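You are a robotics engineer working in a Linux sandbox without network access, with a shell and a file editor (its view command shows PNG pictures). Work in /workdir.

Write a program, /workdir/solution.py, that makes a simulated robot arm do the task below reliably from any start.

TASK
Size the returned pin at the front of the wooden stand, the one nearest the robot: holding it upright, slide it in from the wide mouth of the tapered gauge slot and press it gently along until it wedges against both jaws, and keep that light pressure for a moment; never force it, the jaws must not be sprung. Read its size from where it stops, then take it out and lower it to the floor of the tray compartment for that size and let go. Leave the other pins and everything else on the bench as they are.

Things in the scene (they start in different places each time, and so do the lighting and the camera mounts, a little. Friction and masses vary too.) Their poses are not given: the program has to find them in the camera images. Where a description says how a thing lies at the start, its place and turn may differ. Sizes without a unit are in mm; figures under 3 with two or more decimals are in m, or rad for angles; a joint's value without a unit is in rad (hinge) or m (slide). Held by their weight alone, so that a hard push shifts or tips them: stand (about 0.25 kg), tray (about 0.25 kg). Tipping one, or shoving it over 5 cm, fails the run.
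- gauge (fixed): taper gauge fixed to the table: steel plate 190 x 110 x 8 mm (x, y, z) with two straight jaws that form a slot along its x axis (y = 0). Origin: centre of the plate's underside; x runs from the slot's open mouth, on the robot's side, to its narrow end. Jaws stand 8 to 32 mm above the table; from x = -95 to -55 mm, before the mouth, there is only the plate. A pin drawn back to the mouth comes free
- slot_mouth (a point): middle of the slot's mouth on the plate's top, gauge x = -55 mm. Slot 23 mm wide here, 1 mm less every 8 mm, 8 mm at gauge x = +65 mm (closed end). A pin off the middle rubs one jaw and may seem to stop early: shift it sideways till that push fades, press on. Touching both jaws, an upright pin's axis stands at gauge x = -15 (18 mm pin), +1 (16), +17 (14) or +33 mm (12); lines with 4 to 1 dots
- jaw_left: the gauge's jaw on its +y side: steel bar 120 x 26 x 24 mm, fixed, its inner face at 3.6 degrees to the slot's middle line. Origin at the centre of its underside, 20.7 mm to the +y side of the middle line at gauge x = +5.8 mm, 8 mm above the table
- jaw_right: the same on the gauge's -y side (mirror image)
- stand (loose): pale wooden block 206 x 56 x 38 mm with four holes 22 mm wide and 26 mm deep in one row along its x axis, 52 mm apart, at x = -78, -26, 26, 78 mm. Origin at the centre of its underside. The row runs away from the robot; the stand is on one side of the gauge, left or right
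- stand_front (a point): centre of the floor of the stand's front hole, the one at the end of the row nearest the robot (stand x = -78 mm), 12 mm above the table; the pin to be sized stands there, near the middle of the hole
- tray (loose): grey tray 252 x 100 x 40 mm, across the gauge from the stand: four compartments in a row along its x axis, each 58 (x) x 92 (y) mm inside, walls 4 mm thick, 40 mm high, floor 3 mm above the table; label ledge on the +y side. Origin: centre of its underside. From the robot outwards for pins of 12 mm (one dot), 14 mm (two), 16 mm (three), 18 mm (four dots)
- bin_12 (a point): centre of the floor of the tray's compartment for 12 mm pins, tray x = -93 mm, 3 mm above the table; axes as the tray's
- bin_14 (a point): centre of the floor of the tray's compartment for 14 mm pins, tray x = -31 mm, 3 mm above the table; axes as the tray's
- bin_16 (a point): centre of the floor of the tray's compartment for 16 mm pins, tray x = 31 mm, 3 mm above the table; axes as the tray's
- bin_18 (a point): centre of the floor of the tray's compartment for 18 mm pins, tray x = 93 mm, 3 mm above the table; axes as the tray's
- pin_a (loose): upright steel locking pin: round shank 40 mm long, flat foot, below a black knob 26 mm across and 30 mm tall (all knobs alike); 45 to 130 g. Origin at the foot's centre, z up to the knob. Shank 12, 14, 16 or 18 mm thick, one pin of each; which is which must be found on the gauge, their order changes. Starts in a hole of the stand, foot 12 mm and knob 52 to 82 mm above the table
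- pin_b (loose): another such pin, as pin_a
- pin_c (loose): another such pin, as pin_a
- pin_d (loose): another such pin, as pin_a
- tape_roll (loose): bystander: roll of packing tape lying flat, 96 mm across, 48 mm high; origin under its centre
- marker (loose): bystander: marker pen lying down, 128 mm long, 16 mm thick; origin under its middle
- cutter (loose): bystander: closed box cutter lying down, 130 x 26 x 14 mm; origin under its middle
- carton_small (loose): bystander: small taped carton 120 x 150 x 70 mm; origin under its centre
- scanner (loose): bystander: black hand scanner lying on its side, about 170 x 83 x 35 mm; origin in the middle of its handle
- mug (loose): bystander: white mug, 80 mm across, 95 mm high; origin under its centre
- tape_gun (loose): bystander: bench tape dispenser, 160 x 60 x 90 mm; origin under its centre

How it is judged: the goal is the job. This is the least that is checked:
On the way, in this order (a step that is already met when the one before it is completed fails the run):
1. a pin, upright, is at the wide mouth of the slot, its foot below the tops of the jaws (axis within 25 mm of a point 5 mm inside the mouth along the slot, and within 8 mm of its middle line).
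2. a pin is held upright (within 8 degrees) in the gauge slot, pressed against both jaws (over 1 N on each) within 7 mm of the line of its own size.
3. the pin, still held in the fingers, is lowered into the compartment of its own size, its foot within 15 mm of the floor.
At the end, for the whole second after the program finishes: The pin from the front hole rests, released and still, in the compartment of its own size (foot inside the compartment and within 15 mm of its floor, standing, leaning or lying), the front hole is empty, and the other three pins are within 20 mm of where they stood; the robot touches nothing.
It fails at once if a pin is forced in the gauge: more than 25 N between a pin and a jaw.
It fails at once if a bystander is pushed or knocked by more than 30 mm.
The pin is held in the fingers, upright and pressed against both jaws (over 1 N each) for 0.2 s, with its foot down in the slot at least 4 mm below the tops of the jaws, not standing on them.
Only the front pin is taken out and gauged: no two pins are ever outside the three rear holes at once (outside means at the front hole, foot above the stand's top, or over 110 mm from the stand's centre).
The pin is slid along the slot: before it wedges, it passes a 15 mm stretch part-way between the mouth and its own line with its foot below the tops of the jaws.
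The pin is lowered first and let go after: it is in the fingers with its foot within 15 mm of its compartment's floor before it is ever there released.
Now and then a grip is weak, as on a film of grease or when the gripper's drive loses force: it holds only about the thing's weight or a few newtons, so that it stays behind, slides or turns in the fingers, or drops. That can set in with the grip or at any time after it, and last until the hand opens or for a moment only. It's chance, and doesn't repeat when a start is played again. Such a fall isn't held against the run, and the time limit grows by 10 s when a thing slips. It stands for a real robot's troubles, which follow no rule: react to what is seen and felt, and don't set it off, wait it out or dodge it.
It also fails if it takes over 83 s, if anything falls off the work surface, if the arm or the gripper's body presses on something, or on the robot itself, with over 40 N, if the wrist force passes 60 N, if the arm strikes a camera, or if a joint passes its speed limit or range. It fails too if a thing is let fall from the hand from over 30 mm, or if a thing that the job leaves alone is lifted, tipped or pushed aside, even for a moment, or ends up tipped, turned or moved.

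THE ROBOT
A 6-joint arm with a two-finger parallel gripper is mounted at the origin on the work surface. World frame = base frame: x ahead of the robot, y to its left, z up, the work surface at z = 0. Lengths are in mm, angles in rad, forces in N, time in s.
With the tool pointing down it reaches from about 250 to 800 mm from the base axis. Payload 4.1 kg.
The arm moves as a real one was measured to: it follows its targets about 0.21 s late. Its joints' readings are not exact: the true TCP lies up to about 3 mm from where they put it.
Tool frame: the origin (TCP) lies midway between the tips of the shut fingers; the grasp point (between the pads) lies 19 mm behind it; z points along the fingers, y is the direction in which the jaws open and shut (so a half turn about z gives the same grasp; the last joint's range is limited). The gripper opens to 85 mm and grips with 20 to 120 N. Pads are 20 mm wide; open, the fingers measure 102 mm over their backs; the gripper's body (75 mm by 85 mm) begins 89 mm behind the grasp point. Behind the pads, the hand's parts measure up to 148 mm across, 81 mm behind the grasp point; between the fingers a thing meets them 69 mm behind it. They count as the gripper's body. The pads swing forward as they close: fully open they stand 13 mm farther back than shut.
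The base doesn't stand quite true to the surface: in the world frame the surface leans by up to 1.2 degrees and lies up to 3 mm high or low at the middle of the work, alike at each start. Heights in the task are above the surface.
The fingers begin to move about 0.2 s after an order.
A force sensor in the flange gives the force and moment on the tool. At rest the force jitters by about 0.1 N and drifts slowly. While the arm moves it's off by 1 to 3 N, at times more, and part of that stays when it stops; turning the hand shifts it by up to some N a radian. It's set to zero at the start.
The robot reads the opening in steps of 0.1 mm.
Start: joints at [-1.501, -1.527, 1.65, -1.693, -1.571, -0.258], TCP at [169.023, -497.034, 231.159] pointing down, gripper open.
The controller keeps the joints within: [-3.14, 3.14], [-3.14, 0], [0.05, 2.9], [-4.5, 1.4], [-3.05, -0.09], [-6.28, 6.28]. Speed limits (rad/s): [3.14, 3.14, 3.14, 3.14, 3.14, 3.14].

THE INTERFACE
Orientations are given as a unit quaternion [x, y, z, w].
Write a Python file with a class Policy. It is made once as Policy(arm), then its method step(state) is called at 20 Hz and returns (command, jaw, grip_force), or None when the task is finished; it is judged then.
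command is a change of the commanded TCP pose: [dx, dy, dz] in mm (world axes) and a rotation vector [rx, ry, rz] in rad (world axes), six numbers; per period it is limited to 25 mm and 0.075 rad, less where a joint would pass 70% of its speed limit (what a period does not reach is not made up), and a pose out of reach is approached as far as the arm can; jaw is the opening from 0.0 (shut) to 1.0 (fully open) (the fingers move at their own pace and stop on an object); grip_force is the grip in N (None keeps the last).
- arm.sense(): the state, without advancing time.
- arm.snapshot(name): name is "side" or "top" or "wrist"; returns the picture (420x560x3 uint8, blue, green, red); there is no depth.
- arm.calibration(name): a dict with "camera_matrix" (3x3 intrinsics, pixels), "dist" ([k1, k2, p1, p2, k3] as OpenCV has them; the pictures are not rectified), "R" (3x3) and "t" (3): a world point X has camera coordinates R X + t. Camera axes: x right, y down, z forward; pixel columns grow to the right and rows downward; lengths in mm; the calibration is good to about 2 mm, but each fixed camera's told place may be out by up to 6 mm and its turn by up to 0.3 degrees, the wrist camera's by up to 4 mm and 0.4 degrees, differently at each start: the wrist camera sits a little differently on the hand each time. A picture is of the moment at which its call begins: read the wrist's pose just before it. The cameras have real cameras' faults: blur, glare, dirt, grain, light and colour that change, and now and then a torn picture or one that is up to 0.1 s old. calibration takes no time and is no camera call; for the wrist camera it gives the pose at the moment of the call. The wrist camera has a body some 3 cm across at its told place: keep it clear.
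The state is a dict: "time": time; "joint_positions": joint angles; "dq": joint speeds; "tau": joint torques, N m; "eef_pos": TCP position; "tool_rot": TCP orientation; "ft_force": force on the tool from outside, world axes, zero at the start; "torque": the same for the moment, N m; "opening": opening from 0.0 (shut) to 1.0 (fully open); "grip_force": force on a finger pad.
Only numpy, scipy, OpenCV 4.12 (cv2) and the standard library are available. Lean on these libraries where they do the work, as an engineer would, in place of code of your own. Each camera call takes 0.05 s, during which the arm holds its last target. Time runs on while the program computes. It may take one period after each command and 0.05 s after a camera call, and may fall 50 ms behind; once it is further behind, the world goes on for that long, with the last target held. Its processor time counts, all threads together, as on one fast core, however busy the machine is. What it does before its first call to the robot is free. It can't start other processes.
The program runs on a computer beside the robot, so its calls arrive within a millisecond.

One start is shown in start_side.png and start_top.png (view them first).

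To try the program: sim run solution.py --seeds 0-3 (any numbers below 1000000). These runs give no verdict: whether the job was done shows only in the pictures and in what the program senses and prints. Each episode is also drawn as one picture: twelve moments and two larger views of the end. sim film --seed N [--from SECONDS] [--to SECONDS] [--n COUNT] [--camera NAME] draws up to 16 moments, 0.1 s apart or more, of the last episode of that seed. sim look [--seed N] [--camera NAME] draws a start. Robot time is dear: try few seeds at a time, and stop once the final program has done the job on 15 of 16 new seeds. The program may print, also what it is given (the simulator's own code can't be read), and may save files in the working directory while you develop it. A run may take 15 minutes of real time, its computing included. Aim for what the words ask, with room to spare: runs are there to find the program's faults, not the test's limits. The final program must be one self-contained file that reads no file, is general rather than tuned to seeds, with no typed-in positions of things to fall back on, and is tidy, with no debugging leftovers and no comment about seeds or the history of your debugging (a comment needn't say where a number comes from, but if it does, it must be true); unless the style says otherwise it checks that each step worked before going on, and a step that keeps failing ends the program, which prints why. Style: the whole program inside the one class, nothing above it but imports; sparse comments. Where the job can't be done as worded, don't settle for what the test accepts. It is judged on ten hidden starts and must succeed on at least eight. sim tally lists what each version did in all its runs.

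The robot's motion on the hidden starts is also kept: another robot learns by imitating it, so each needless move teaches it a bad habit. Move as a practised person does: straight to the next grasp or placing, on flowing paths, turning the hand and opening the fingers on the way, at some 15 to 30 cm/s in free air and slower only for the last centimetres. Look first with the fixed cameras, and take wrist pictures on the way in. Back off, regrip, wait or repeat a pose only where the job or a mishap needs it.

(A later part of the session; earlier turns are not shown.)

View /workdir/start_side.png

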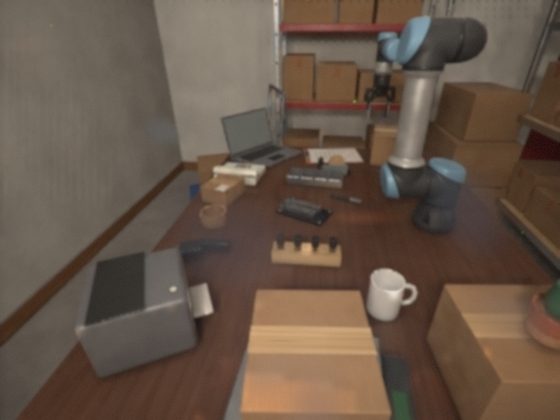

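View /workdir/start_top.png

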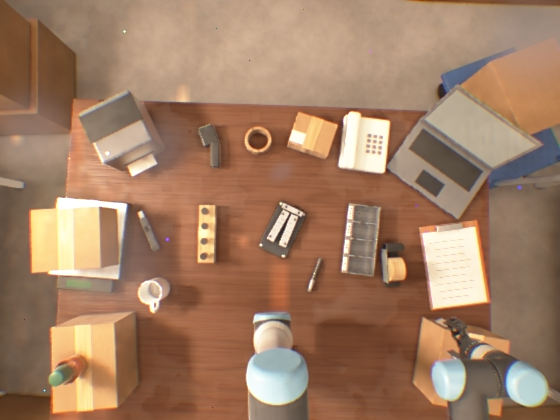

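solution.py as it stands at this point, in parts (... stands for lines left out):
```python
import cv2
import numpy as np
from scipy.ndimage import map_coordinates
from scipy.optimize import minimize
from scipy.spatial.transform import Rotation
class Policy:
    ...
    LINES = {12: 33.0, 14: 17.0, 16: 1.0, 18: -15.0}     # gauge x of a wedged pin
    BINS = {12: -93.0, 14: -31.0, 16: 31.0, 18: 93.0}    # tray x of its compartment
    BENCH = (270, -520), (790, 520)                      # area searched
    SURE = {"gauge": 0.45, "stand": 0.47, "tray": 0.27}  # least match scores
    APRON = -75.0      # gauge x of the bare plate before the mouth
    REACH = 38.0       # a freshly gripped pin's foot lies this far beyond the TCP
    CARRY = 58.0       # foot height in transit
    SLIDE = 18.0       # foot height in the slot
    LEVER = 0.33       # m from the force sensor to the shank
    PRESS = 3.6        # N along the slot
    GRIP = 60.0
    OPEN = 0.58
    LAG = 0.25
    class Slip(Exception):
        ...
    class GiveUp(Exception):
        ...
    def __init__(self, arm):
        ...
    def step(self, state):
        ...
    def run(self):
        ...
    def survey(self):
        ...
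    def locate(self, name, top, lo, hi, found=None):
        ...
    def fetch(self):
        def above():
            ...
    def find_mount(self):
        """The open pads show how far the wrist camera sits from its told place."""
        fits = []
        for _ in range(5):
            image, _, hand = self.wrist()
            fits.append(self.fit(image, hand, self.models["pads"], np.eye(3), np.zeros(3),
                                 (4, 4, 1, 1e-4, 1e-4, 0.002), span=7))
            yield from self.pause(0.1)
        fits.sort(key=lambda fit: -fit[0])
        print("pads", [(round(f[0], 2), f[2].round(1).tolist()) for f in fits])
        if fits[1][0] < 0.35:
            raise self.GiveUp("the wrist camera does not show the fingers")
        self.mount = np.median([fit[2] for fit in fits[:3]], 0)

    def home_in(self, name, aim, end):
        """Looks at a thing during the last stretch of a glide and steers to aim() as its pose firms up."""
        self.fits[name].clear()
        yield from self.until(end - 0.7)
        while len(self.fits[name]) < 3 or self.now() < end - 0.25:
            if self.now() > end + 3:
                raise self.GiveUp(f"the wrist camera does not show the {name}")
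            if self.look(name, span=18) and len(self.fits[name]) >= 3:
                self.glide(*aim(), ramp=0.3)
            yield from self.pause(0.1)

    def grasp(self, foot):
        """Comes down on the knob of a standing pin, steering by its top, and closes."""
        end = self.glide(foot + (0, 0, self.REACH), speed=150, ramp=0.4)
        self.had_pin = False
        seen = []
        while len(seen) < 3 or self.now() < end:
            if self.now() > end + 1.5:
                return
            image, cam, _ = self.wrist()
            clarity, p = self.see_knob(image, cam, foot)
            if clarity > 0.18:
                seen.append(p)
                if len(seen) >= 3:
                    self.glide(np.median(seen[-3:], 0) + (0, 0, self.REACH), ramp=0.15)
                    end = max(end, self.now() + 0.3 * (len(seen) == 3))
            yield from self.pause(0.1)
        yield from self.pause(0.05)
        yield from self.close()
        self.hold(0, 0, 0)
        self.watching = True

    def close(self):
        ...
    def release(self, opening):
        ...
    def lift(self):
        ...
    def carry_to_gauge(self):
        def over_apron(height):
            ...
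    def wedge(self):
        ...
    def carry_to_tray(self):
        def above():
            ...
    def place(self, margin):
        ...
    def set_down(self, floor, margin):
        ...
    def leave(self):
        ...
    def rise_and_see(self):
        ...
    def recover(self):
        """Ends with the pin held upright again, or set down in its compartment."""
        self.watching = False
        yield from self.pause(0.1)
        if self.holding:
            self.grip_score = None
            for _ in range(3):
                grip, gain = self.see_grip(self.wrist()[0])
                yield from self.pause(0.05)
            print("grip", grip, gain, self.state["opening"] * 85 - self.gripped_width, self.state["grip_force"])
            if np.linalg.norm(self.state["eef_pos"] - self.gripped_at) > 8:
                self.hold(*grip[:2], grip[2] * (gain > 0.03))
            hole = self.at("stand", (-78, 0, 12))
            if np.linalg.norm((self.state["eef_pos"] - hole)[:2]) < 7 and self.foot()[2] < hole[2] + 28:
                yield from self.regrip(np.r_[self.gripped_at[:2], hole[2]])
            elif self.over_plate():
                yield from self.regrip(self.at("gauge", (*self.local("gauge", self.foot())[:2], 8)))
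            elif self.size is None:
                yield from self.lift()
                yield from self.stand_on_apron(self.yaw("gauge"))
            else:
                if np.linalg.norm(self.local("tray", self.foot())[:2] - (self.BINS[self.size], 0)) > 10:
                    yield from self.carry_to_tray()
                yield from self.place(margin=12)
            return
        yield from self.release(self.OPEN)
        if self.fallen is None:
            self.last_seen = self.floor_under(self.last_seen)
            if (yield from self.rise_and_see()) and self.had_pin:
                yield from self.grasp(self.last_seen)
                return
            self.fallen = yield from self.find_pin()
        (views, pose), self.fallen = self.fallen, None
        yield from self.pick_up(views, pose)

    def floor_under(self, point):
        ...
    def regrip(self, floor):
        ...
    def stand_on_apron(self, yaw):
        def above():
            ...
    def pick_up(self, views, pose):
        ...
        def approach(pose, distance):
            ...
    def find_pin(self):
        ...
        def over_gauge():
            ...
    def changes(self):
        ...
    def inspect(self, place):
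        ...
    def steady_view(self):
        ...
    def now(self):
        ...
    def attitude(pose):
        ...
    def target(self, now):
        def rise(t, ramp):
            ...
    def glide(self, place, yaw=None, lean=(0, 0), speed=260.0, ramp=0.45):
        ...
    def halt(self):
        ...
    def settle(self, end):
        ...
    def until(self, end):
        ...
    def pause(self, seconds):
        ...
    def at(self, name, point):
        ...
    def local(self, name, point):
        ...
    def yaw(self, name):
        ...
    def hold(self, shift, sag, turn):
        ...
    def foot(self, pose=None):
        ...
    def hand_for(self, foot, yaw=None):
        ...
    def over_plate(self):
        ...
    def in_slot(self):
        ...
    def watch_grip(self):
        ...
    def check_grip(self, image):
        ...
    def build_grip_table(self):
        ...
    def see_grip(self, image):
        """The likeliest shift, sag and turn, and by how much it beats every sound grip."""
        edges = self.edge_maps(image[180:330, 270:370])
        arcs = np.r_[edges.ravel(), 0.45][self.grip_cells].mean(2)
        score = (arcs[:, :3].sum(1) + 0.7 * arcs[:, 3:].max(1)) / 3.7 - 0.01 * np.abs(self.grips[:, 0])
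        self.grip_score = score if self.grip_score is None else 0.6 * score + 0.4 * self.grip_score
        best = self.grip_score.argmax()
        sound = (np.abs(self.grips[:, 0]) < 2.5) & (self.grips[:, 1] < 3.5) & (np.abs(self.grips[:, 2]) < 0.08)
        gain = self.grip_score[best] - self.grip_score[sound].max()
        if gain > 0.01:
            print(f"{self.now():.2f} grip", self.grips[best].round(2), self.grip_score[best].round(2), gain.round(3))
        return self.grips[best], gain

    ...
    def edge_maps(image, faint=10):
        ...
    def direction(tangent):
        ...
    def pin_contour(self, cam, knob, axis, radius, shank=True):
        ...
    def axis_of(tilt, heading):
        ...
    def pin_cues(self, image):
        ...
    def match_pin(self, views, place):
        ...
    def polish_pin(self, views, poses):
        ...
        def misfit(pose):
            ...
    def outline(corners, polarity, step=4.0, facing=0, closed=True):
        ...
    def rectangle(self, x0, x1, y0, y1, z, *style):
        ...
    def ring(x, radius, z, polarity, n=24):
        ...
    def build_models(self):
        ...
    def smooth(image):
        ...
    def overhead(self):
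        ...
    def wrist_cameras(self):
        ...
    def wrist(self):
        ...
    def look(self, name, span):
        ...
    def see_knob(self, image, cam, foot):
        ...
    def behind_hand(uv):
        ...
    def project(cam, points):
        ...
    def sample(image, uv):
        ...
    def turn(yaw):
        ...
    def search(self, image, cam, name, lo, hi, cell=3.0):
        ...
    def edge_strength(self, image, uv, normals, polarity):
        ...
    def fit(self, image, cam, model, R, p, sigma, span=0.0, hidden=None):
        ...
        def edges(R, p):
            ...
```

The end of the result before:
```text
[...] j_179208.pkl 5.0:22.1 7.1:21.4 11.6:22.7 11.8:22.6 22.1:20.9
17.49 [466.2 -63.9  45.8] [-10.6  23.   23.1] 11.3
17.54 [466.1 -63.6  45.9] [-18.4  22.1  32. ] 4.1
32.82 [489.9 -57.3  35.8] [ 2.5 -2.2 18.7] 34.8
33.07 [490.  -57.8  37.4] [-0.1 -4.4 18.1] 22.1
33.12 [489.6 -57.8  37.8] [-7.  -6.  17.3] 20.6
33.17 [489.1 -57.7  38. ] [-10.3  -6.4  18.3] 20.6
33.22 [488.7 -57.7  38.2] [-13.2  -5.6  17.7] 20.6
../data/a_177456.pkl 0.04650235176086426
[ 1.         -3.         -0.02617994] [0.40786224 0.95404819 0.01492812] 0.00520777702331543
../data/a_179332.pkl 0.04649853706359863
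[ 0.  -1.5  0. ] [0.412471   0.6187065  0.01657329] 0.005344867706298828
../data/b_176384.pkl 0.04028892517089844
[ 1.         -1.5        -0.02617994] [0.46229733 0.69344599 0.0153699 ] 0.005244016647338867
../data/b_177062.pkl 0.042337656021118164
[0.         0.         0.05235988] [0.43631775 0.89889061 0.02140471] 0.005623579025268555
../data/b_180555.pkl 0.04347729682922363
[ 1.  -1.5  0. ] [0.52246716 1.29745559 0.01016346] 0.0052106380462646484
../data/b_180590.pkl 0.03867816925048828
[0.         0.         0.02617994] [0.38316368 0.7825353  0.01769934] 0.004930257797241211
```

```bash
cd /workdir; python3 - <<'E'
import re
s=open('solution.py').read()
def rep(a,b):
    global s
    assert a in s,a
    s=s.replace(a,b)
rep('''        if gain > 0.01:
            print(f"{self.now():.2f} grip", self.grips[best].round(2), self.grip_score[best].round(2), gain.round(3))
''','')
s=re.sub(r' *print\((name, attempt|"pads"|f"\{self.now\(\):.2f\} touch|"standing"|"grip"|"polished"|"change"|"inspect").*\n','',s)
rep('''        seen = []
        while len(seen) < 3 or self.now() < end:''','''        seen, sure = [], False
        while not sure or self.now() < end:''')
rep('''                if len(seen) >= 3:
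                    self.glide(np.median(seen[-3:], 0) + (0, 0, self.REACH), ramp=0.15)
                    end = max(end, self.now() + 0.3 * (len(seen) == 3))
''','''                middle = np.median(seen[-4:], 0)
                if (np.linalg.norm(seen[-4:] - middle, axis=1) < 2.5).sum() >= 3:
                    self.glide(middle + (0, 0, self.REACH), ramp=0.15)
                    end, sure = max(end, self.now() + 0.3 * (not sure)), True
''')
rep('''        yield from self.pause(0.1)
        if self.holding:
            self.grip_score = None''','''        yield from self.pause(0.1)
        if self.holding and np.linalg.norm(self.state["eef_pos"] - self.gripped_at) < 4:
            yield from self.release(self.OPEN)
            yield from self.grasp(self.gripped_at - (0, 0, self.REACH))
            return
        if self.holding:
            self.grip_score = None''')
rep('''            if np.linalg.norm(self.state["eef_pos"] - self.gripped_at) > 8:
                self.hold(*grip[:2], grip[2] * (gain > 0.03))
''','''            self.hold(*grip[:2], grip[2] * (gain > 0.03))
''')
open('solution.py','w').write(s)
E
cat -n solution.py | sed -n 1,620p
```

```text
     1	import cv2
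     2	import numpy as np
     3	from scipy.ndimage import map_coordinates
     4	from scipy.optimize import minimize
     5	from scipy.spatial.transform import Rotation
     6	
     7	
     8	class Policy:
     9	    """Takes the front pin from the stand, sizes it in the taper gauge and stands it in the tray."""
    10	
    11	    LINES = {12: 33.0, 14: 17.0, 16: 1.0, 18: -15.0}     # gauge x of a wedged pin
    12	    BINS = {12: -93.0, 14: -31.0, 16: 31.0, 18: 93.0}    # tray x of its compartment
    13	    BENCH = (270, -520), (790, 520)                      # area searched
    14	    SURE = {"gauge": 0.45, "stand": 0.47, "tray": 0.27}  # least match scores
    15	    APRON = -75.0      # gauge x of the bare plate before the mouth
    16	    REACH = 38.0       # a freshly gripped pin's foot lies this far beyond the TCP
    17	    CARRY = 58.0       # foot height in transit
    18	    SLIDE = 18.0       # foot height in the slot
    19	    LEVER = 0.33       # m from the force sensor to the shank
    20	    PRESS = 3.6        # N along the slot
    21	    GRIP = 60.0
    22	    OPEN = 0.58
    23	    LAG = 0.25
    24	
    25	    class Slip(Exception):
    26	        pass
    27	
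    28	    class GiveUp(Exception):
    29	        pass
    30	
    31	    def __init__(self, arm):
    32	        cv2.setNumThreads(1)
    33	        self.arm = arm
    34	        self.models = self.build_models()
    35	        self.poses, self.fits = {}, {name: [] for name in self.models}
    36	        self.mount = np.zeros(3)
    37	        self.jaw = 1.0
    38	        self.glides = []
    39	        self.holding = self.watching = self.placed = False
    40	        self.size = self.fallen = None
    41	        self.sent = None
    42	        self.job = self.run()
    43	
    44	    def step(self, state):
    45	        self.state = state
    46	        if self.sent is None:
    47	            attitude = Rotation.from_quat(state["tool_rot"])
    48	            x = attitude.apply((1, 0, 0))
    49	            self.goal = np.r_[state["eef_pos"], np.arctan2(x[1], x[0]), 0, 0]
    50	            self.sent = state["eef_pos"].copy(), attitude
    51	        try:
    52	            next(self.job)
    53	        except StopIteration:
    54	            return None
    55	        except self.GiveUp as reason:
    56	            print("Stopped:", reason)
    57	            return None
    58	        target = self.target(self.now() + 0.05)
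    59	        move = target[:3] - self.sent[0]
    60	        spin = (self.attitude(target) * self.sent[1].inv()).as_rotvec()
    61	        move *= min(1, 24 / (np.linalg.norm(move) + 1e-9))
    62	        spin *= min(1, 0.07 / (np.linalg.norm(spin) + 1e-9))
    63	        self.sent = self.sent[0] + move, Rotation.from_rotvec(spin) * self.sent[1]
    64	        return np.r_[move, spin], self.jaw, self.GRIP
    65	
    66	    # ---- the job ----
    67	
    68	    def run(self):
    69	        yield from self.survey()
    70	        yield from self.fetch()
    71	        for attempt in range(7):
    72	            try:
    73	                if attempt:
    74	                    yield from self.recover()
    75	                if not self.placed:
    76	                    if self.size is None:
    77	                        yield from self.carry_to_gauge()
    78	                        yield from self.wedge()
    79	                    yield from self.carry_to_tray()
    80	                    yield from self.place(margin=6)
    81	                yield from self.leave()
    82	                return
    83	            except self.Slip as reason:
    84	                print(f"Trouble at {self.now():.1f} s: {reason}")
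    85	                self.halt()
    86	        raise self.GiveUp("the pin keeps slipping")
    87	
    88	    def survey(self):
    89	        """Finds the gauge, then the stand and the tray on either side of it."""
    90	        top = self.bench = self.overhead()
    91	        (x0, y0), (x1, y1) = self.BENCH
    92	        yield from self.locate("gauge", top, (x0, y0 / 2), (x1, y1 / 2))
    93	        y = self.poses["gauge"][1][1]
    94	        sides = [((x0, y0), (x1, y - 60)), ((x0, y + 60), (x1, y1))]
    95	        found = [[self.search(*top, name, *side) for side in sides] for name in ("stand", "tray")]
    96	        k = int(found[0][1][0] + found[1][0][0] > found[0][0][0] + found[1][1][0])
    97	        yield from self.locate("stand", top, *sides[k], found[0][k])
    98	        yield from self.locate("tray", top, *sides[1 - k], found[1][1 - k])
    99	
   100	    def locate(self, name, top, lo, hi, found=None):
   101	        """Tries the top camera twice, then the wrist camera from above the area."""
   102	        image, cam = top
   103	        for attempt in range(4):
   104	            if attempt == 1:
   105	                image, cam = self.overhead()
   106	            elif attempt > 1:
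   107	                yield from self.until(self.glide((*(np.add(lo, hi) / 2 - (60, 0)), 260), 0.0) + self.LAG)
   108	                image, cam, _ = self.wrist()
   109	            score, R, p = found if found and not attempt else self.search(image, cam, name, lo, hi)
   110	            if score > self.SURE[name]:
   111	                self.poses[name] = self.fit(image, cam, self.models[name + "_afar"], R, p,
   112	                                            (5, 5, 0.1, 1e-4, 1e-4, 0.1))[1:]
   113	                return
   114	        raise self.GiveUp(f"no camera shows the {name}")
   115	
   116	    def fetch(self):
   117	        def above():
   118	            return self.at("stand", (-78, 0, 120)), self.yaw("stand")
   119	
   120	        end = self.glide(*above(), speed=290)
   121	        yield from self.find_mount()
   122	        self.build_grip_table()
   123	        self.jaw = self.OPEN
   124	        yield from self.home_in("stand", above, end)
   125	        self.last_seen = self.at("stand", (-78, 0, 12))
   126	        yield from self.grasp(self.last_seen)
   127	
   128	    def find_mount(self):
   129	        """The open pads show how far the wrist camera sits from its told place."""
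   130	        fits = []
   131	        for _ in range(5):
   132	            image, _, hand = self.wrist()
   133	            fits.append(self.fit(image, hand, self.models["pads"], np.eye(3), np.zeros(3),
   134	                                 (4, 4, 1, 1e-4, 1e-4, 0.002), span=7))
   135	            yield from self.pause(0.1)
   136	        fits.sort(key=lambda fit: -fit[0])
   137	        if fits[1][0] < 0.35:
   138	            raise self.GiveUp("the wrist camera does not show the fingers")
   139	        self.mount = np.median([fit[2] for fit in fits[:3]], 0)
   140	
   141	    def home_in(self, name, aim, end):
   142	        """Looks at a thing during the last stretch of a glide and steers to aim() as its pose firms up."""
   143	        self.fits[name].clear()
   144	        yield from self.until(end - 0.7)
   145	        while len(self.fits[name]) < 3 or self.now() < end - 0.25:
   146	            if self.now() > end + 3:
   147	                raise self.GiveUp(f"the wrist camera does not show the {name}")
   148	            if self.look(name, span=18) and len(self.fits[name]) >= 3:
   149	                self.glide(*aim(), ramp=0.3)
   150	            yield from self.pause(0.1)
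   151	
   152	    def grasp(self, foot):
   153	        """Comes down on the knob of a standing pin, steering by its top, and closes."""
   154	        end = self.glide(foot + (0, 0, self.REACH), speed=150, ramp=0.4)
   155	        self.had_pin = False
   156	        seen, sure = [], False
   157	        while not sure or self.now() < end:
   158	            if self.now() > end + 1.5:
   159	                return
   160	            image, cam, _ = self.wrist()
   161	            clarity, p = self.see_knob(image, cam, foot)
   162	            if clarity > 0.18:
   163	                seen.append(p)
   164	                middle = np.median(seen[-4:], 0)
   165	                if (np.linalg.norm(seen[-4:] - middle, axis=1) < 2.5).sum() >= 3:
   166	                    self.glide(middle + (0, 0, self.REACH), ramp=0.15)
   167	                    end, sure = max(end, self.now() + 0.3 * (not sure)), True
   168	            yield from self.pause(0.1)
   169	        yield from self.pause(0.05)
   170	        yield from self.close()
   171	        self.hold(0, 0, 0)
   172	        self.watching = True
   173	
   174	    def close(self):
   175	        self.jaw = 0.0
   176	        end = self.now() + 0.8
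   177	        while self.state["grip_force"] < 0.5 * self.GRIP and self.now() < end:
   178	            yield
   179	        self.holding, self.had_pin = True, self.state["opening"] * 85 > 15
   180	        self.lifts = []
   181	        self.gripped_at, self.gripped_when = self.state["eef_pos"].copy(), self.now()
   182	        self.gripped_width = self.state["opening"] * 85
   183	        self.grip_score, self.doubts, self.next_look = None, 0, 0
   184	
   185	    def release(self, opening):
   186	        self.holding = self.watching = False
   187	        self.jaw = opening
   188	        end = self.now() + 1.5
   189	        while self.state["opening"] < 0.42:
   190	            if self.now() > end:
   191	                raise self.GiveUp("the fingers do not open")
   192	            yield
   193	
   194	    def lift(self):
   195	        """Frees the pin from the slot if it is in it, and starts it up to carrying height."""
   196	        if not self.holding:
   197	            raise self.Slip("the pin's knob is not where it should be")
   198	        x, _, z = self.local("gauge", self.foot())
   199	        if self.in_slot():
   200	            back = self.at("gauge", (x - 14, self.local("gauge", self.foot())[1], max(z, 11)))
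   201	            yield from self.until(self.glide(*self.hand_for(back), speed=50, ramp=0.3) - 0.25)
   202	        foot = self.foot(self.goal)
   203	        foot[2] = max(self.at("gauge", (0, 0, self.CARRY))[2], foot[2])
   204	        yield from self.until(self.glide(*self.hand_for(foot), speed=150, ramp=0.35) - 0.2)
   205	
   206	    def carry_to_gauge(self):
   207	        def over_apron(height):
   208	            return self.hand_for(self.at("gauge", (self.APRON, 0, height)), self.yaw("gauge"))
   209	
   210	        if self.holding and self.fits["gauge"] and self.over_plate():
   211	            yield from self.until(self.glide(*self.hand_for(self.foot() + (0, 0, 5)), ramp=0.2) - 0.15)
   212	            yield from self.until(self.glide(*over_apron(self.SLIDE), speed=50) + 0.1)
   213	            return
   214	        yield from self.lift()
   215	        yield from self.home_in("gauge", lambda: over_apron(self.CARRY), self.glide(*over_apron(self.CARRY)))
   216	        end = self.glide(*over_apron(self.SLIDE), speed=120, ramp=0.4)
   217	        while self.now() < end - 0.1:
   218	            if self.look("gauge", span=8):
   219	                self.glide(*over_apron(self.SLIDE), ramp=0.2)
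   220	            yield from self.pause(0.1)
   221	
   222	    def wedge(self):
   223	        """Slides the pin in until both jaws hold it, yielding sideways to either jaw alone.
   224	        The jaws' push is taken from the moment, which is much quieter than the force."""
   225	        R = self.poses["gauge"][0]
   226	        start, last = self.now(), self.now()
   227	        rest, speed, before, held = [], 0.0, 0.0, None
   228	        while held is None or self.now() < held + 0.6:
   229	            now = self.now()
   230	            dt, last = min(now - last, 0.1), now
   231	            x = self.local("gauge", self.foot())[0]
   232	            moment = R.T @ self.state["torque"]
   233	            if x < -64 or not rest:
   234	                rest.append(moment)
   235	            side, push = (moment - np.median(rest[-8:], 0))[:2] / self.LEVER
   236	            if x > max(self.LINES.values()) + 9:
   237	                raise self.Slip("it passed the last line without wedging")
   238	            if now > start + 20:
   239	                raise self.Slip("it would not settle in the slot")
   240	            coming = push + self.LAG * max(push - before, 0) / max(dt, 0.05)
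   241	            before = push
   242	            limit = np.interp(x, (-70, -60, -40, -28), (25, 25, 28, 12))
   243	            wanted = limit * np.clip(1 - coming / self.PRESS, 0, 1) ** 2 + 0.6 * np.clip(self.PRESS - coming, -3, 3)
   244	            speed = min(wanted, speed + 100 * dt)
   245	            self.goal[:3] += R @ (speed, np.clip(0.55 * side, -3, 3), 0) * dt
   246	            wedged = push > 0.75 * self.PRESS and abs(side) < 0.25 * push
   247	            held = (held or now) if wedged else None
   248	            yield from self.pause(0.05)
   249	        size = min(self.LINES, key=lambda size: abs(x - 2 - self.LINES[size]))
   250	        if abs(x - 2 - self.LINES[size]) > 5:
   251	            raise self.Slip("it stopped between two lines")
   252	        print(f"The pin wedged at gauge x = {x:.1f} mm: size {size} mm")
   253	        self.size = size
   254	
   255	    def carry_to_tray(self):
   256	        def above():
   257	            return self.hand_for(self.at("tray", (self.BINS[self.size], 0, self.CARRY)), self.yaw("tray"))
   258	
   259	        yield from self.lift()
   260	        yield from self.home_in("tray", above, self.glide(*above()))
   261	
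   262	    def place(self, margin):
   263	        yield from self.set_down(self.at("tray", (self.BINS[self.size], 0, 3)), margin)
   264	        self.placed = True
   265	
   266	    def set_down(self, floor, margin):
   267	        """Lowers the pin, upright, until its foot touches, and lets go."""
   268	        height = min(margin, max(self.foot(self.goal)[2] - floor[2], 0))
   269	        yield from self.until(self.glide(*self.hand_for(floor + (0, 0, height)), speed=130, ramp=0.4) - 0.05)
   270	        self.watching = False
   271	        rest = []
   272	        while self.foot()[2] > floor[2] - 6:
   273	            lift = self.state["ft_force"][2]
   274	            if len(rest) >= 4 and lift - np.median(rest) > 2.2:
   275	                break
   276	            rest.append(lift)
   277	            self.goal[2] -= 0.35
   278	            yield from self.pause(0.05)
   279	        self.goal[2] = self.state["eef_pos"][2]
   280	        self.last_seen = np.r_[self.foot()[:2], floor[2]]
   281	        yield from self.release(0.55)
   282	
   283	    def leave(self):
   284	        """Rises clear and makes sure that the pin stays in its compartment."""
   285	        if not (yield from self.rise_and_see()):
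   286	            self.fallen = yield from self.find_pin()
   287	            pose = self.fallen[1]
   288	            x, y, z = self.local("tray", pose[:3] - 55 * self.axis_of(*pose[3:5]))
   289	            if abs(x - self.BINS[self.size]) > 29 or abs(y) > 46 or z > 20:
   290	                self.placed = False
< truncated lines 291-355 >
...2)
   356	        yield from self.pause(0.2)
   357	        yield from self.grasp(self.last_seen)
   358	
   359	    def stand_on_apron(self, yaw):
   360	        def above():
   361	            return self.hand_for(self.at("gauge", (self.APRON, 0, self.CARRY)), yaw)
   362	
   363	        end = self.glide(*above())
   364	        if not self.fits["gauge"]:
   365	            yield from self.home_in("gauge", above, end)
   366	        yield from self.settle(max(end, self.now()))
   367	        yield from self.set_down(self.at("gauge", (self.APRON, 0, 8)), margin=12)
   368	        yield from self.pause(0.2)
   369	        if abs(self.turn_in_hand) > 0.6:
   370	            yield from self.settle(self.glide(self.last_seen + (0, 0, self.REACH + 45)) - 0.2)
   371	            yield from self.until(self.glide(self.goal[:3], self.yaw("gauge")) - 0.4)
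   372	        yield from self.grasp(self.last_seen)
   373	
   374	    def pick_up(self, views, pose):
   375	        """A pin that stands is simply gripped; one that lies or leans is first stood on the apron."""
   376	        if abs(pose[3]) < 0.13:
   377	            foot = self.last_seen = pose[:3] - (0, 0, 55)
   378	            yaw = self.yaw(min(self.poses, key=lambda name: np.linalg.norm(self.poses[name][1] - foot)))
   379	            yield from self.until(self.glide(foot + (0, 0, self.REACH + 55), yaw) - 0.2)
   380	            yield from self.grasp(foot)
   381	            return
   382	
   383	        def approach(pose, distance):
   384	            axis = self.axis_of(*pose[3:5])
   385	            heading = np.arctan2(axis[1], axis[0])
   386	            lean = slant * np.array([-np.sin(heading), np.cos(heading)])
   387	            period = 2 * np.pi if slant else np.pi
   388	            yaw = self.goal[3] + (heading - self.goal[3] + period / 2) % period - period / 2
   389	            along = self.attitude(np.r_[0, 0, 0, yaw, lean]).apply((0, 0, 1))
   390	            return pose[:3] + along * ((6 if slant else 12) - distance), yaw, lean
   391	
   392	        slant = 0.38 * (abs(pose[3]) > 0.9)
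   393	        self.jaw = 0.6
   394	        yield from self.until(self.glide(self.goal[:3], *approach(pose, 0)[1:]) - 1.5)
   395	        yield from self.settle(self.glide(*approach(pose, 85)))
   396	        self.jaw = 0.41
   397	        pose = self.polish_pin(views + [self.steady_view()], [pose, pose + (0, 0, 4, 0, 0, 0), pose - (0, 0, 4, 0, 0, 0)])[1]
   398	        yield from self.until(self.glide(*approach(pose, 26), speed=130))
   399	        rest = self.state["ft_force"].copy()
   400	        end = self.glide(*approach(pose, 0), speed=14, ramp=0.2)
   401	        while self.now() < end + 0.1:
   402	            if np.linalg.norm(self.state["ft_force"] - rest) > 5:
   403	                self.halt()
   404	                break
   405	            yield
   406	        yield from self.close()
   407	        inverse, axis = self.attitude(self.goal).inv(), self.axis_of(*pose[3:5])
   408	        self.foot_in_hand = inverse.apply(pose[:3] - 55 * axis - self.state["eef_pos"]) * (1, 0, 1)
   409	        self.turn_in_hand = np.arctan2(*inverse.apply(-axis)[::2])
   410	        yield from self.until(self.glide(self.goal[:3] + (0, 0, 125), None, self.goal[4:], speed=150) - 0.4)
   411	        yaw = self.yaw("gauge")
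   412	        if slant:
   413	            yaw = np.pi / 2 * np.sign(self.poses["stand"][1][1] - self.poses["tray"][1][1])
   414	        yield from self.until(self.glide(*self.hand_for(self.at("gauge", (self.APRON, 0, 95)), yaw)) - 0.4)
   415	        yield from self.stand_on_apron(yaw)
   416	
   417	    def find_pin(self):
   418	        """Inspects the places where the top camera shows a change; returns the views and the pin's pose."""
   419	        def over_gauge():
   420	            return self.at("gauge", (self.APRON, 0, 130)), 0.0
   421	
   422	        best = (0, None, None)
   423	        for _ in range(2):
   424	            for place in (yield from self.changes()):
   425	                best = max(best, (yield from self.inspect(place)), key=lambda found: found[0])
   426	                if best[0] > 0.27:
   427	                    break
   428	            if best[0] > 0.22:
   429	                if not self.fits["gauge"]:
   430	                    yield from self.home_in("gauge", over_gauge, self.glide(*over_gauge()))
   431	                self.last_seen = best[2][:3] * (1, 1, 0)
   432	                return best[1:]
   433	        raise self.GiveUp("the dropped pin is nowhere to be seen")
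   434	
   435	    def changes(self):
   436	        """Swings the arm aside; returns the places that differ most from the first top picture."""
   437	        bearing = np.arctan2(self.last_seen[1], self.last_seen[0])
   438	        side = -1 if bearing > 0 else 1
   439	        aside = bearing + 0.95 * side
   440	        yield from self.settle(self.glide((430 * np.cos(aside), 430 * np.sin(aside), 220), aside / 2, speed=290))
   441	        image, cam = self.overhead()
   442	        before, after = (np.log(picture + 20) for picture in (self.bench[0], image))
   443	        change = (after - before) - cv2.GaussianBlur(after - before, (0, 0), 9)
   444	        change = cv2.GaussianBlur(np.abs(cv2.GaussianBlur(change, (0, 0), 1)).sum(2), (0, 0), 3)
   445	        axis = np.arange(-260, 261, 4.0)
   446	        grid = np.dstack([*np.meshgrid(axis, axis), np.full((len(axis),) * 2, 20.0)]) + self.last_seen * (1, 1, 0)
   447	        change = self.sample(change, self.project(cam, grid))
   448	        change *= np.exp(-0.5 * (np.linalg.norm(grid - self.last_seen, axis=2) / 200) ** 2)
   449	        change[(aside - np.arctan2(grid[..., 1], grid[..., 0])) * side < 0.42] = 0
   450	        change[(grid[..., 0] < 330) | (np.linalg.norm(grid, axis=2) > 800)] = 0
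   451	        change[np.linalg.norm(grid - self.at("stand", (-78, 0, 20)), axis=2) < 36] *= 0.3
   452	        places = []
   453	        for _ in range(3):
   454	            places.append(grid[np.unravel_index(change.argmax(), change.shape)])
   455	            change[np.linalg.norm(grid - places[-1], axis=2) < 60] = 0
   456	        return places
   457	
   458	    def inspect(self, place):
   459	        views = []
   460	        for x, y in sorted(((-30, -45), (-65, 45)), key=lambda side: abs(place[1] + side[1] - self.goal[1])):
   461	            yield from self.settle(self.glide((place[0] + x, place[1] + y, 130), 0.0))
   462	            views.append(self.steady_view())
   463	        score, pose = self.match_pin(views, place)
   464	        return score, views, pose
   465	
   466	    def steady_view(self):
   467	        cam = self.wrist_cameras()[0]
   468	        return cam, *self.pin_cues(self.smooth(np.median([self.arm.snapshot("wrist") for _ in range(3)], 0)))
   469	
   470	    # ---- motion: overlapping glides towards a goal of x, y, z, yaw and a lean about x and y ----
   471	
   472	    def now(self):
   473	        return self.arm.sense()["time"]
   474	
   475	    @staticmethod
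   476	    def attitude(pose):
   477	        return Rotation.from_rotvec((pose[4], pose[5], 0)) * Rotation.from_euler("xz", (np.pi, pose[3]))
   478	
   479	    def target(self, now):
   480	        def rise(t, ramp):
   481	            u = min(max(t / ramp, 0), 1)
   482	            return ramp * (u ** 3 - u ** 4 / 2) + max(t - ramp, 0)
   483	
   484	        self.glides = [g for g in self.glides if now < sum(g[1:])]
   485	        return self.goal - sum(way * (1 - (rise(now - start, ramp) - rise(now - start - cruise, ramp)) / cruise)
   486	                               for way, start, cruise, ramp in self.glides)
   487	
   488	    def glide(self, place, yaw=None, lean=(0, 0), speed=260.0, ramp=0.45):
   489	        """Adds a smooth move to those under way and returns the time at which it ends."""
   490	        goal = np.r_[place, self.goal[3] if yaw is None else yaw, lean]
   491	        way, self.goal = goal - self.goal, goal
   492	        cruise = max(np.linalg.norm(way[:3]) / speed, np.linalg.norm(way[3:]) / 0.9, 0.7 * ramp)
   493	        self.glides.append((way, self.now(), cruise, ramp))
   494	        return self.now() + cruise + ramp
   495	
   496	    def halt(self):
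   497	        self.goal = np.r_[0.5 * (self.sent[0] + self.state["eef_pos"]), self.target(self.now())[3:]]
   498	        self.goal[2] = max(self.goal[2], self.state["eef_pos"][2] + 1.5)
   499	        self.glides = []
   500	
   501	    def settle(self, end):
   502	        """Waits for the arm to arrive, and makes up what the joint speed limit took off the way."""
   503	        for _ in range(3):
   504	            yield from self.until(end + 0.45)
   505	            attitude = Rotation.from_quat(self.state["tool_rot"])
   506	            if (np.linalg.norm(self.state["eef_pos"] - self.sent[0]) < 3
   507	                    and (attitude * self.sent[1].inv()).magnitude() < 0.02):
   508	                return
   509	            self.sent = self.state["eef_pos"].copy(), attitude
   510	            end = self.now() + 0.3
   511	
   512	    def until(self, end):
   513	        while self.now() < end - 0.01:
   514	            yield
   515	            if self.holding:
   516	                self.watch_grip()
   517	
   518	    def pause(self, seconds):
   519	        yield from self.until(self.now() + seconds)
   520	
   521	    def at(self, name, point):
   522	        R, p = self.poses[name]
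   523	        return p + R @ point
   524	
   525	    def local(self, name, point):
   526	        R, p = self.poses[name]
   527	        return R.T @ (point - p)
   528	
   529	    def yaw(self, name):
   530	        R = self.poses[name][0]
   531	        return np.arctan2(R[1, 0], R[0, 0])
   532	
   533	    # ---- the pin in the fingers ----
   534	
   535	    def hold(self, shift, sag, turn):
   536	        self.turn_in_hand = turn
   537	        self.foot_in_hand = np.array([shift + 55 * np.sin(turn), 0, self.REACH + sag - 55 * (1 - np.cos(turn))])
   538	
   539	    def foot(self, pose=None):
   540	        if pose is None:
   541	            return self.state["eef_pos"] + Rotation.from_quat(self.state["tool_rot"]).apply(self.foot_in_hand)
   542	        return pose[:3] + self.attitude(pose).apply(self.foot_in_hand)
   543	
   544	    def hand_for(self, foot, yaw=None):
   545	        """Place, yaw and lean of the hand that put the pin upright with its foot there."""
   546	        yaw = self.goal[3] if yaw is None else yaw
   547	        lean = self.turn_in_hand * np.array([-np.sin(yaw), np.cos(yaw)])
   548	        return foot - self.foot(np.r_[0, 0, 0, yaw, lean]), yaw, lean
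   549	
   550	    def over_plate(self):
   551	        x, y, z = self.local("gauge", self.foot())
   552	        return -88 < x < 60 and abs(y) < 8 and z < 34
   553	
   554	    def in_slot(self):
   555	        return self.over_plate() and self.local("gauge", self.foot())[0] > -50
   556	
   557	    def watch_grip(self):
   558	        opening = self.state["opening"] * 85
   559	        if opening < 15:
   560	            self.holding = self.watching = False
   561	            raise self.Slip("the pin left the fingers")
   562	        self.last_seen = self.foot()
   563	        self.lifts = self.lifts[-8:] + [self.state["ft_force"][2]]
   564	        if not self.watching:
   565	            return
   566	        if self.state["grip_force"] < 0.5 * self.GRIP:
   567	            raise self.Slip("the grip went weak")
   568	        if self.now() < self.gripped_when + 0.25:
   569	            self.gripped_width = opening
   570	        if abs(opening - self.gripped_width) > 0.45:
   571	            raise self.Slip("the fingers gave")
   572	        if len(self.lifts) > 8 and self.lifts[-1] > np.median(self.lifts) + 9:
   573	            raise self.Slip("the pin's foot struck something")
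   574	        if self.now() > self.next_look:
   575	            self.wrist()
   576	
   577	    def check_grip(self, image):
   578	        self.next_look = self.now() + 0.17
   579	        if np.linalg.norm(self.state["eef_pos"] - self.gripped_at) < 12:
   580	            return
   581	        _, gain = self.see_grip(image)
   582	        self.doubts = self.doubts + 1 if gain > 0.05 else 0
   583	        if self.doubts == 1:
   584	            self.next_look = 0
   585	        if self.doubts >= 2:
   586	            raise self.Slip("the pin moved in the fingers")
   587	
   588	    def build_grip_table(self):
   589	        """Where the pin's rims show in the wrist picture for each shift, sag and turn in the fingers."""
   590	        hand = self.wrist_cameras()[1]
   591	        arcs = [(12.0, 70, 0), (12.3, 70, np.pi), (11.3, 40, 0)] + [(r, 0, 0) for r in (4.3, 5.4, 6.5, 7.6)]
   592	        fan = np.linspace(-0.8, 0.8, 9)
   593	        rim, along = np.hstack([[np.c_[r * np.cos(fan + a), r * np.sin(fan + a), 55 - z + 0 * fan],
   594	                                 np.c_[-np.sin(fan + a), np.cos(fan + a), 0 * fan]] for r, z, a in arcs])
   595	        shifts = np.array([(x, 0, z) for x in (-6, -4.5, -3, -2, -1, 0, 1, 2, 3, 4.5) for z in np.arange(-9, 27, 1.5)])
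   596	        centre = shifts + (0, 0, self.REACH - 55)
   597	        grips, cells = [], []
   598	        for turn in np.radians(np.arange(-30, 31, 1.5)):
   599	            R = Rotation.from_euler("y", turn).as_matrix()
   600	            uv = self.project(hand, rim @ R.T + centre[:, None])
   601	            tangent = self.project(hand, (rim + along) @ R.T + centre[0]) - uv[0]
   602	            col, row = np.clip(np.rint(uv - (270, 180)).astype(int), 0, (99, 149)).transpose(2, 0, 1)
   603	            cell = ((self.direction(tangent) * 150 + row) * 100 + col).reshape(len(shifts), len(arcs), -1)
   604	            middle = row.reshape(cell.shape)[..., len(fan) // 2]
   605	            cell[:, 3:][middle[:, 3:] > middle[:, 2:3] - 3] = -1
   606	            cell[:, 2][middle[:, 2] > middle[:, 0] - 3] = -1
   607	            cells.append(cell)
   608	            grips.append(np.c_[shifts[:, ::2], np.full(len(shifts), turn)])
   609	        self.grips, self.grip_cells = np.vstack(grips), np.vstack(cells)
   610	
   611	    def see_grip(self, image):
   612	        """The likeliest shift, sag and turn, and by how much it beats every sound grip."""
   613	        edges = self.edge_maps(image[180:330, 270:370])
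   614	        arcs = np.r_[edges.ravel(), 0.45][self.grip_cells].mean(2)
   615	        score = (arcs[:, :3].sum(1) + 0.7 * arcs[:, 3:].max(1)) / 3.7 - 0.01 * np.abs(self.grips[:, 0])
   616	        self.grip_score = score if self.grip_score is None else 0.6 * score + 0.4 * self.grip_score
   617	        best = self.grip_score.argmax()
   618	        sound = (np.abs(self.grips[:, 0]) < 2.5) & (self.grips[:, 1] < 3.5) & (np.abs(self.grips[:, 2]) < 0.08)
   619	        gain = self.grip_score[best] - self.grip_score[sound].max()
   620	        return self.grips[best], gain
```

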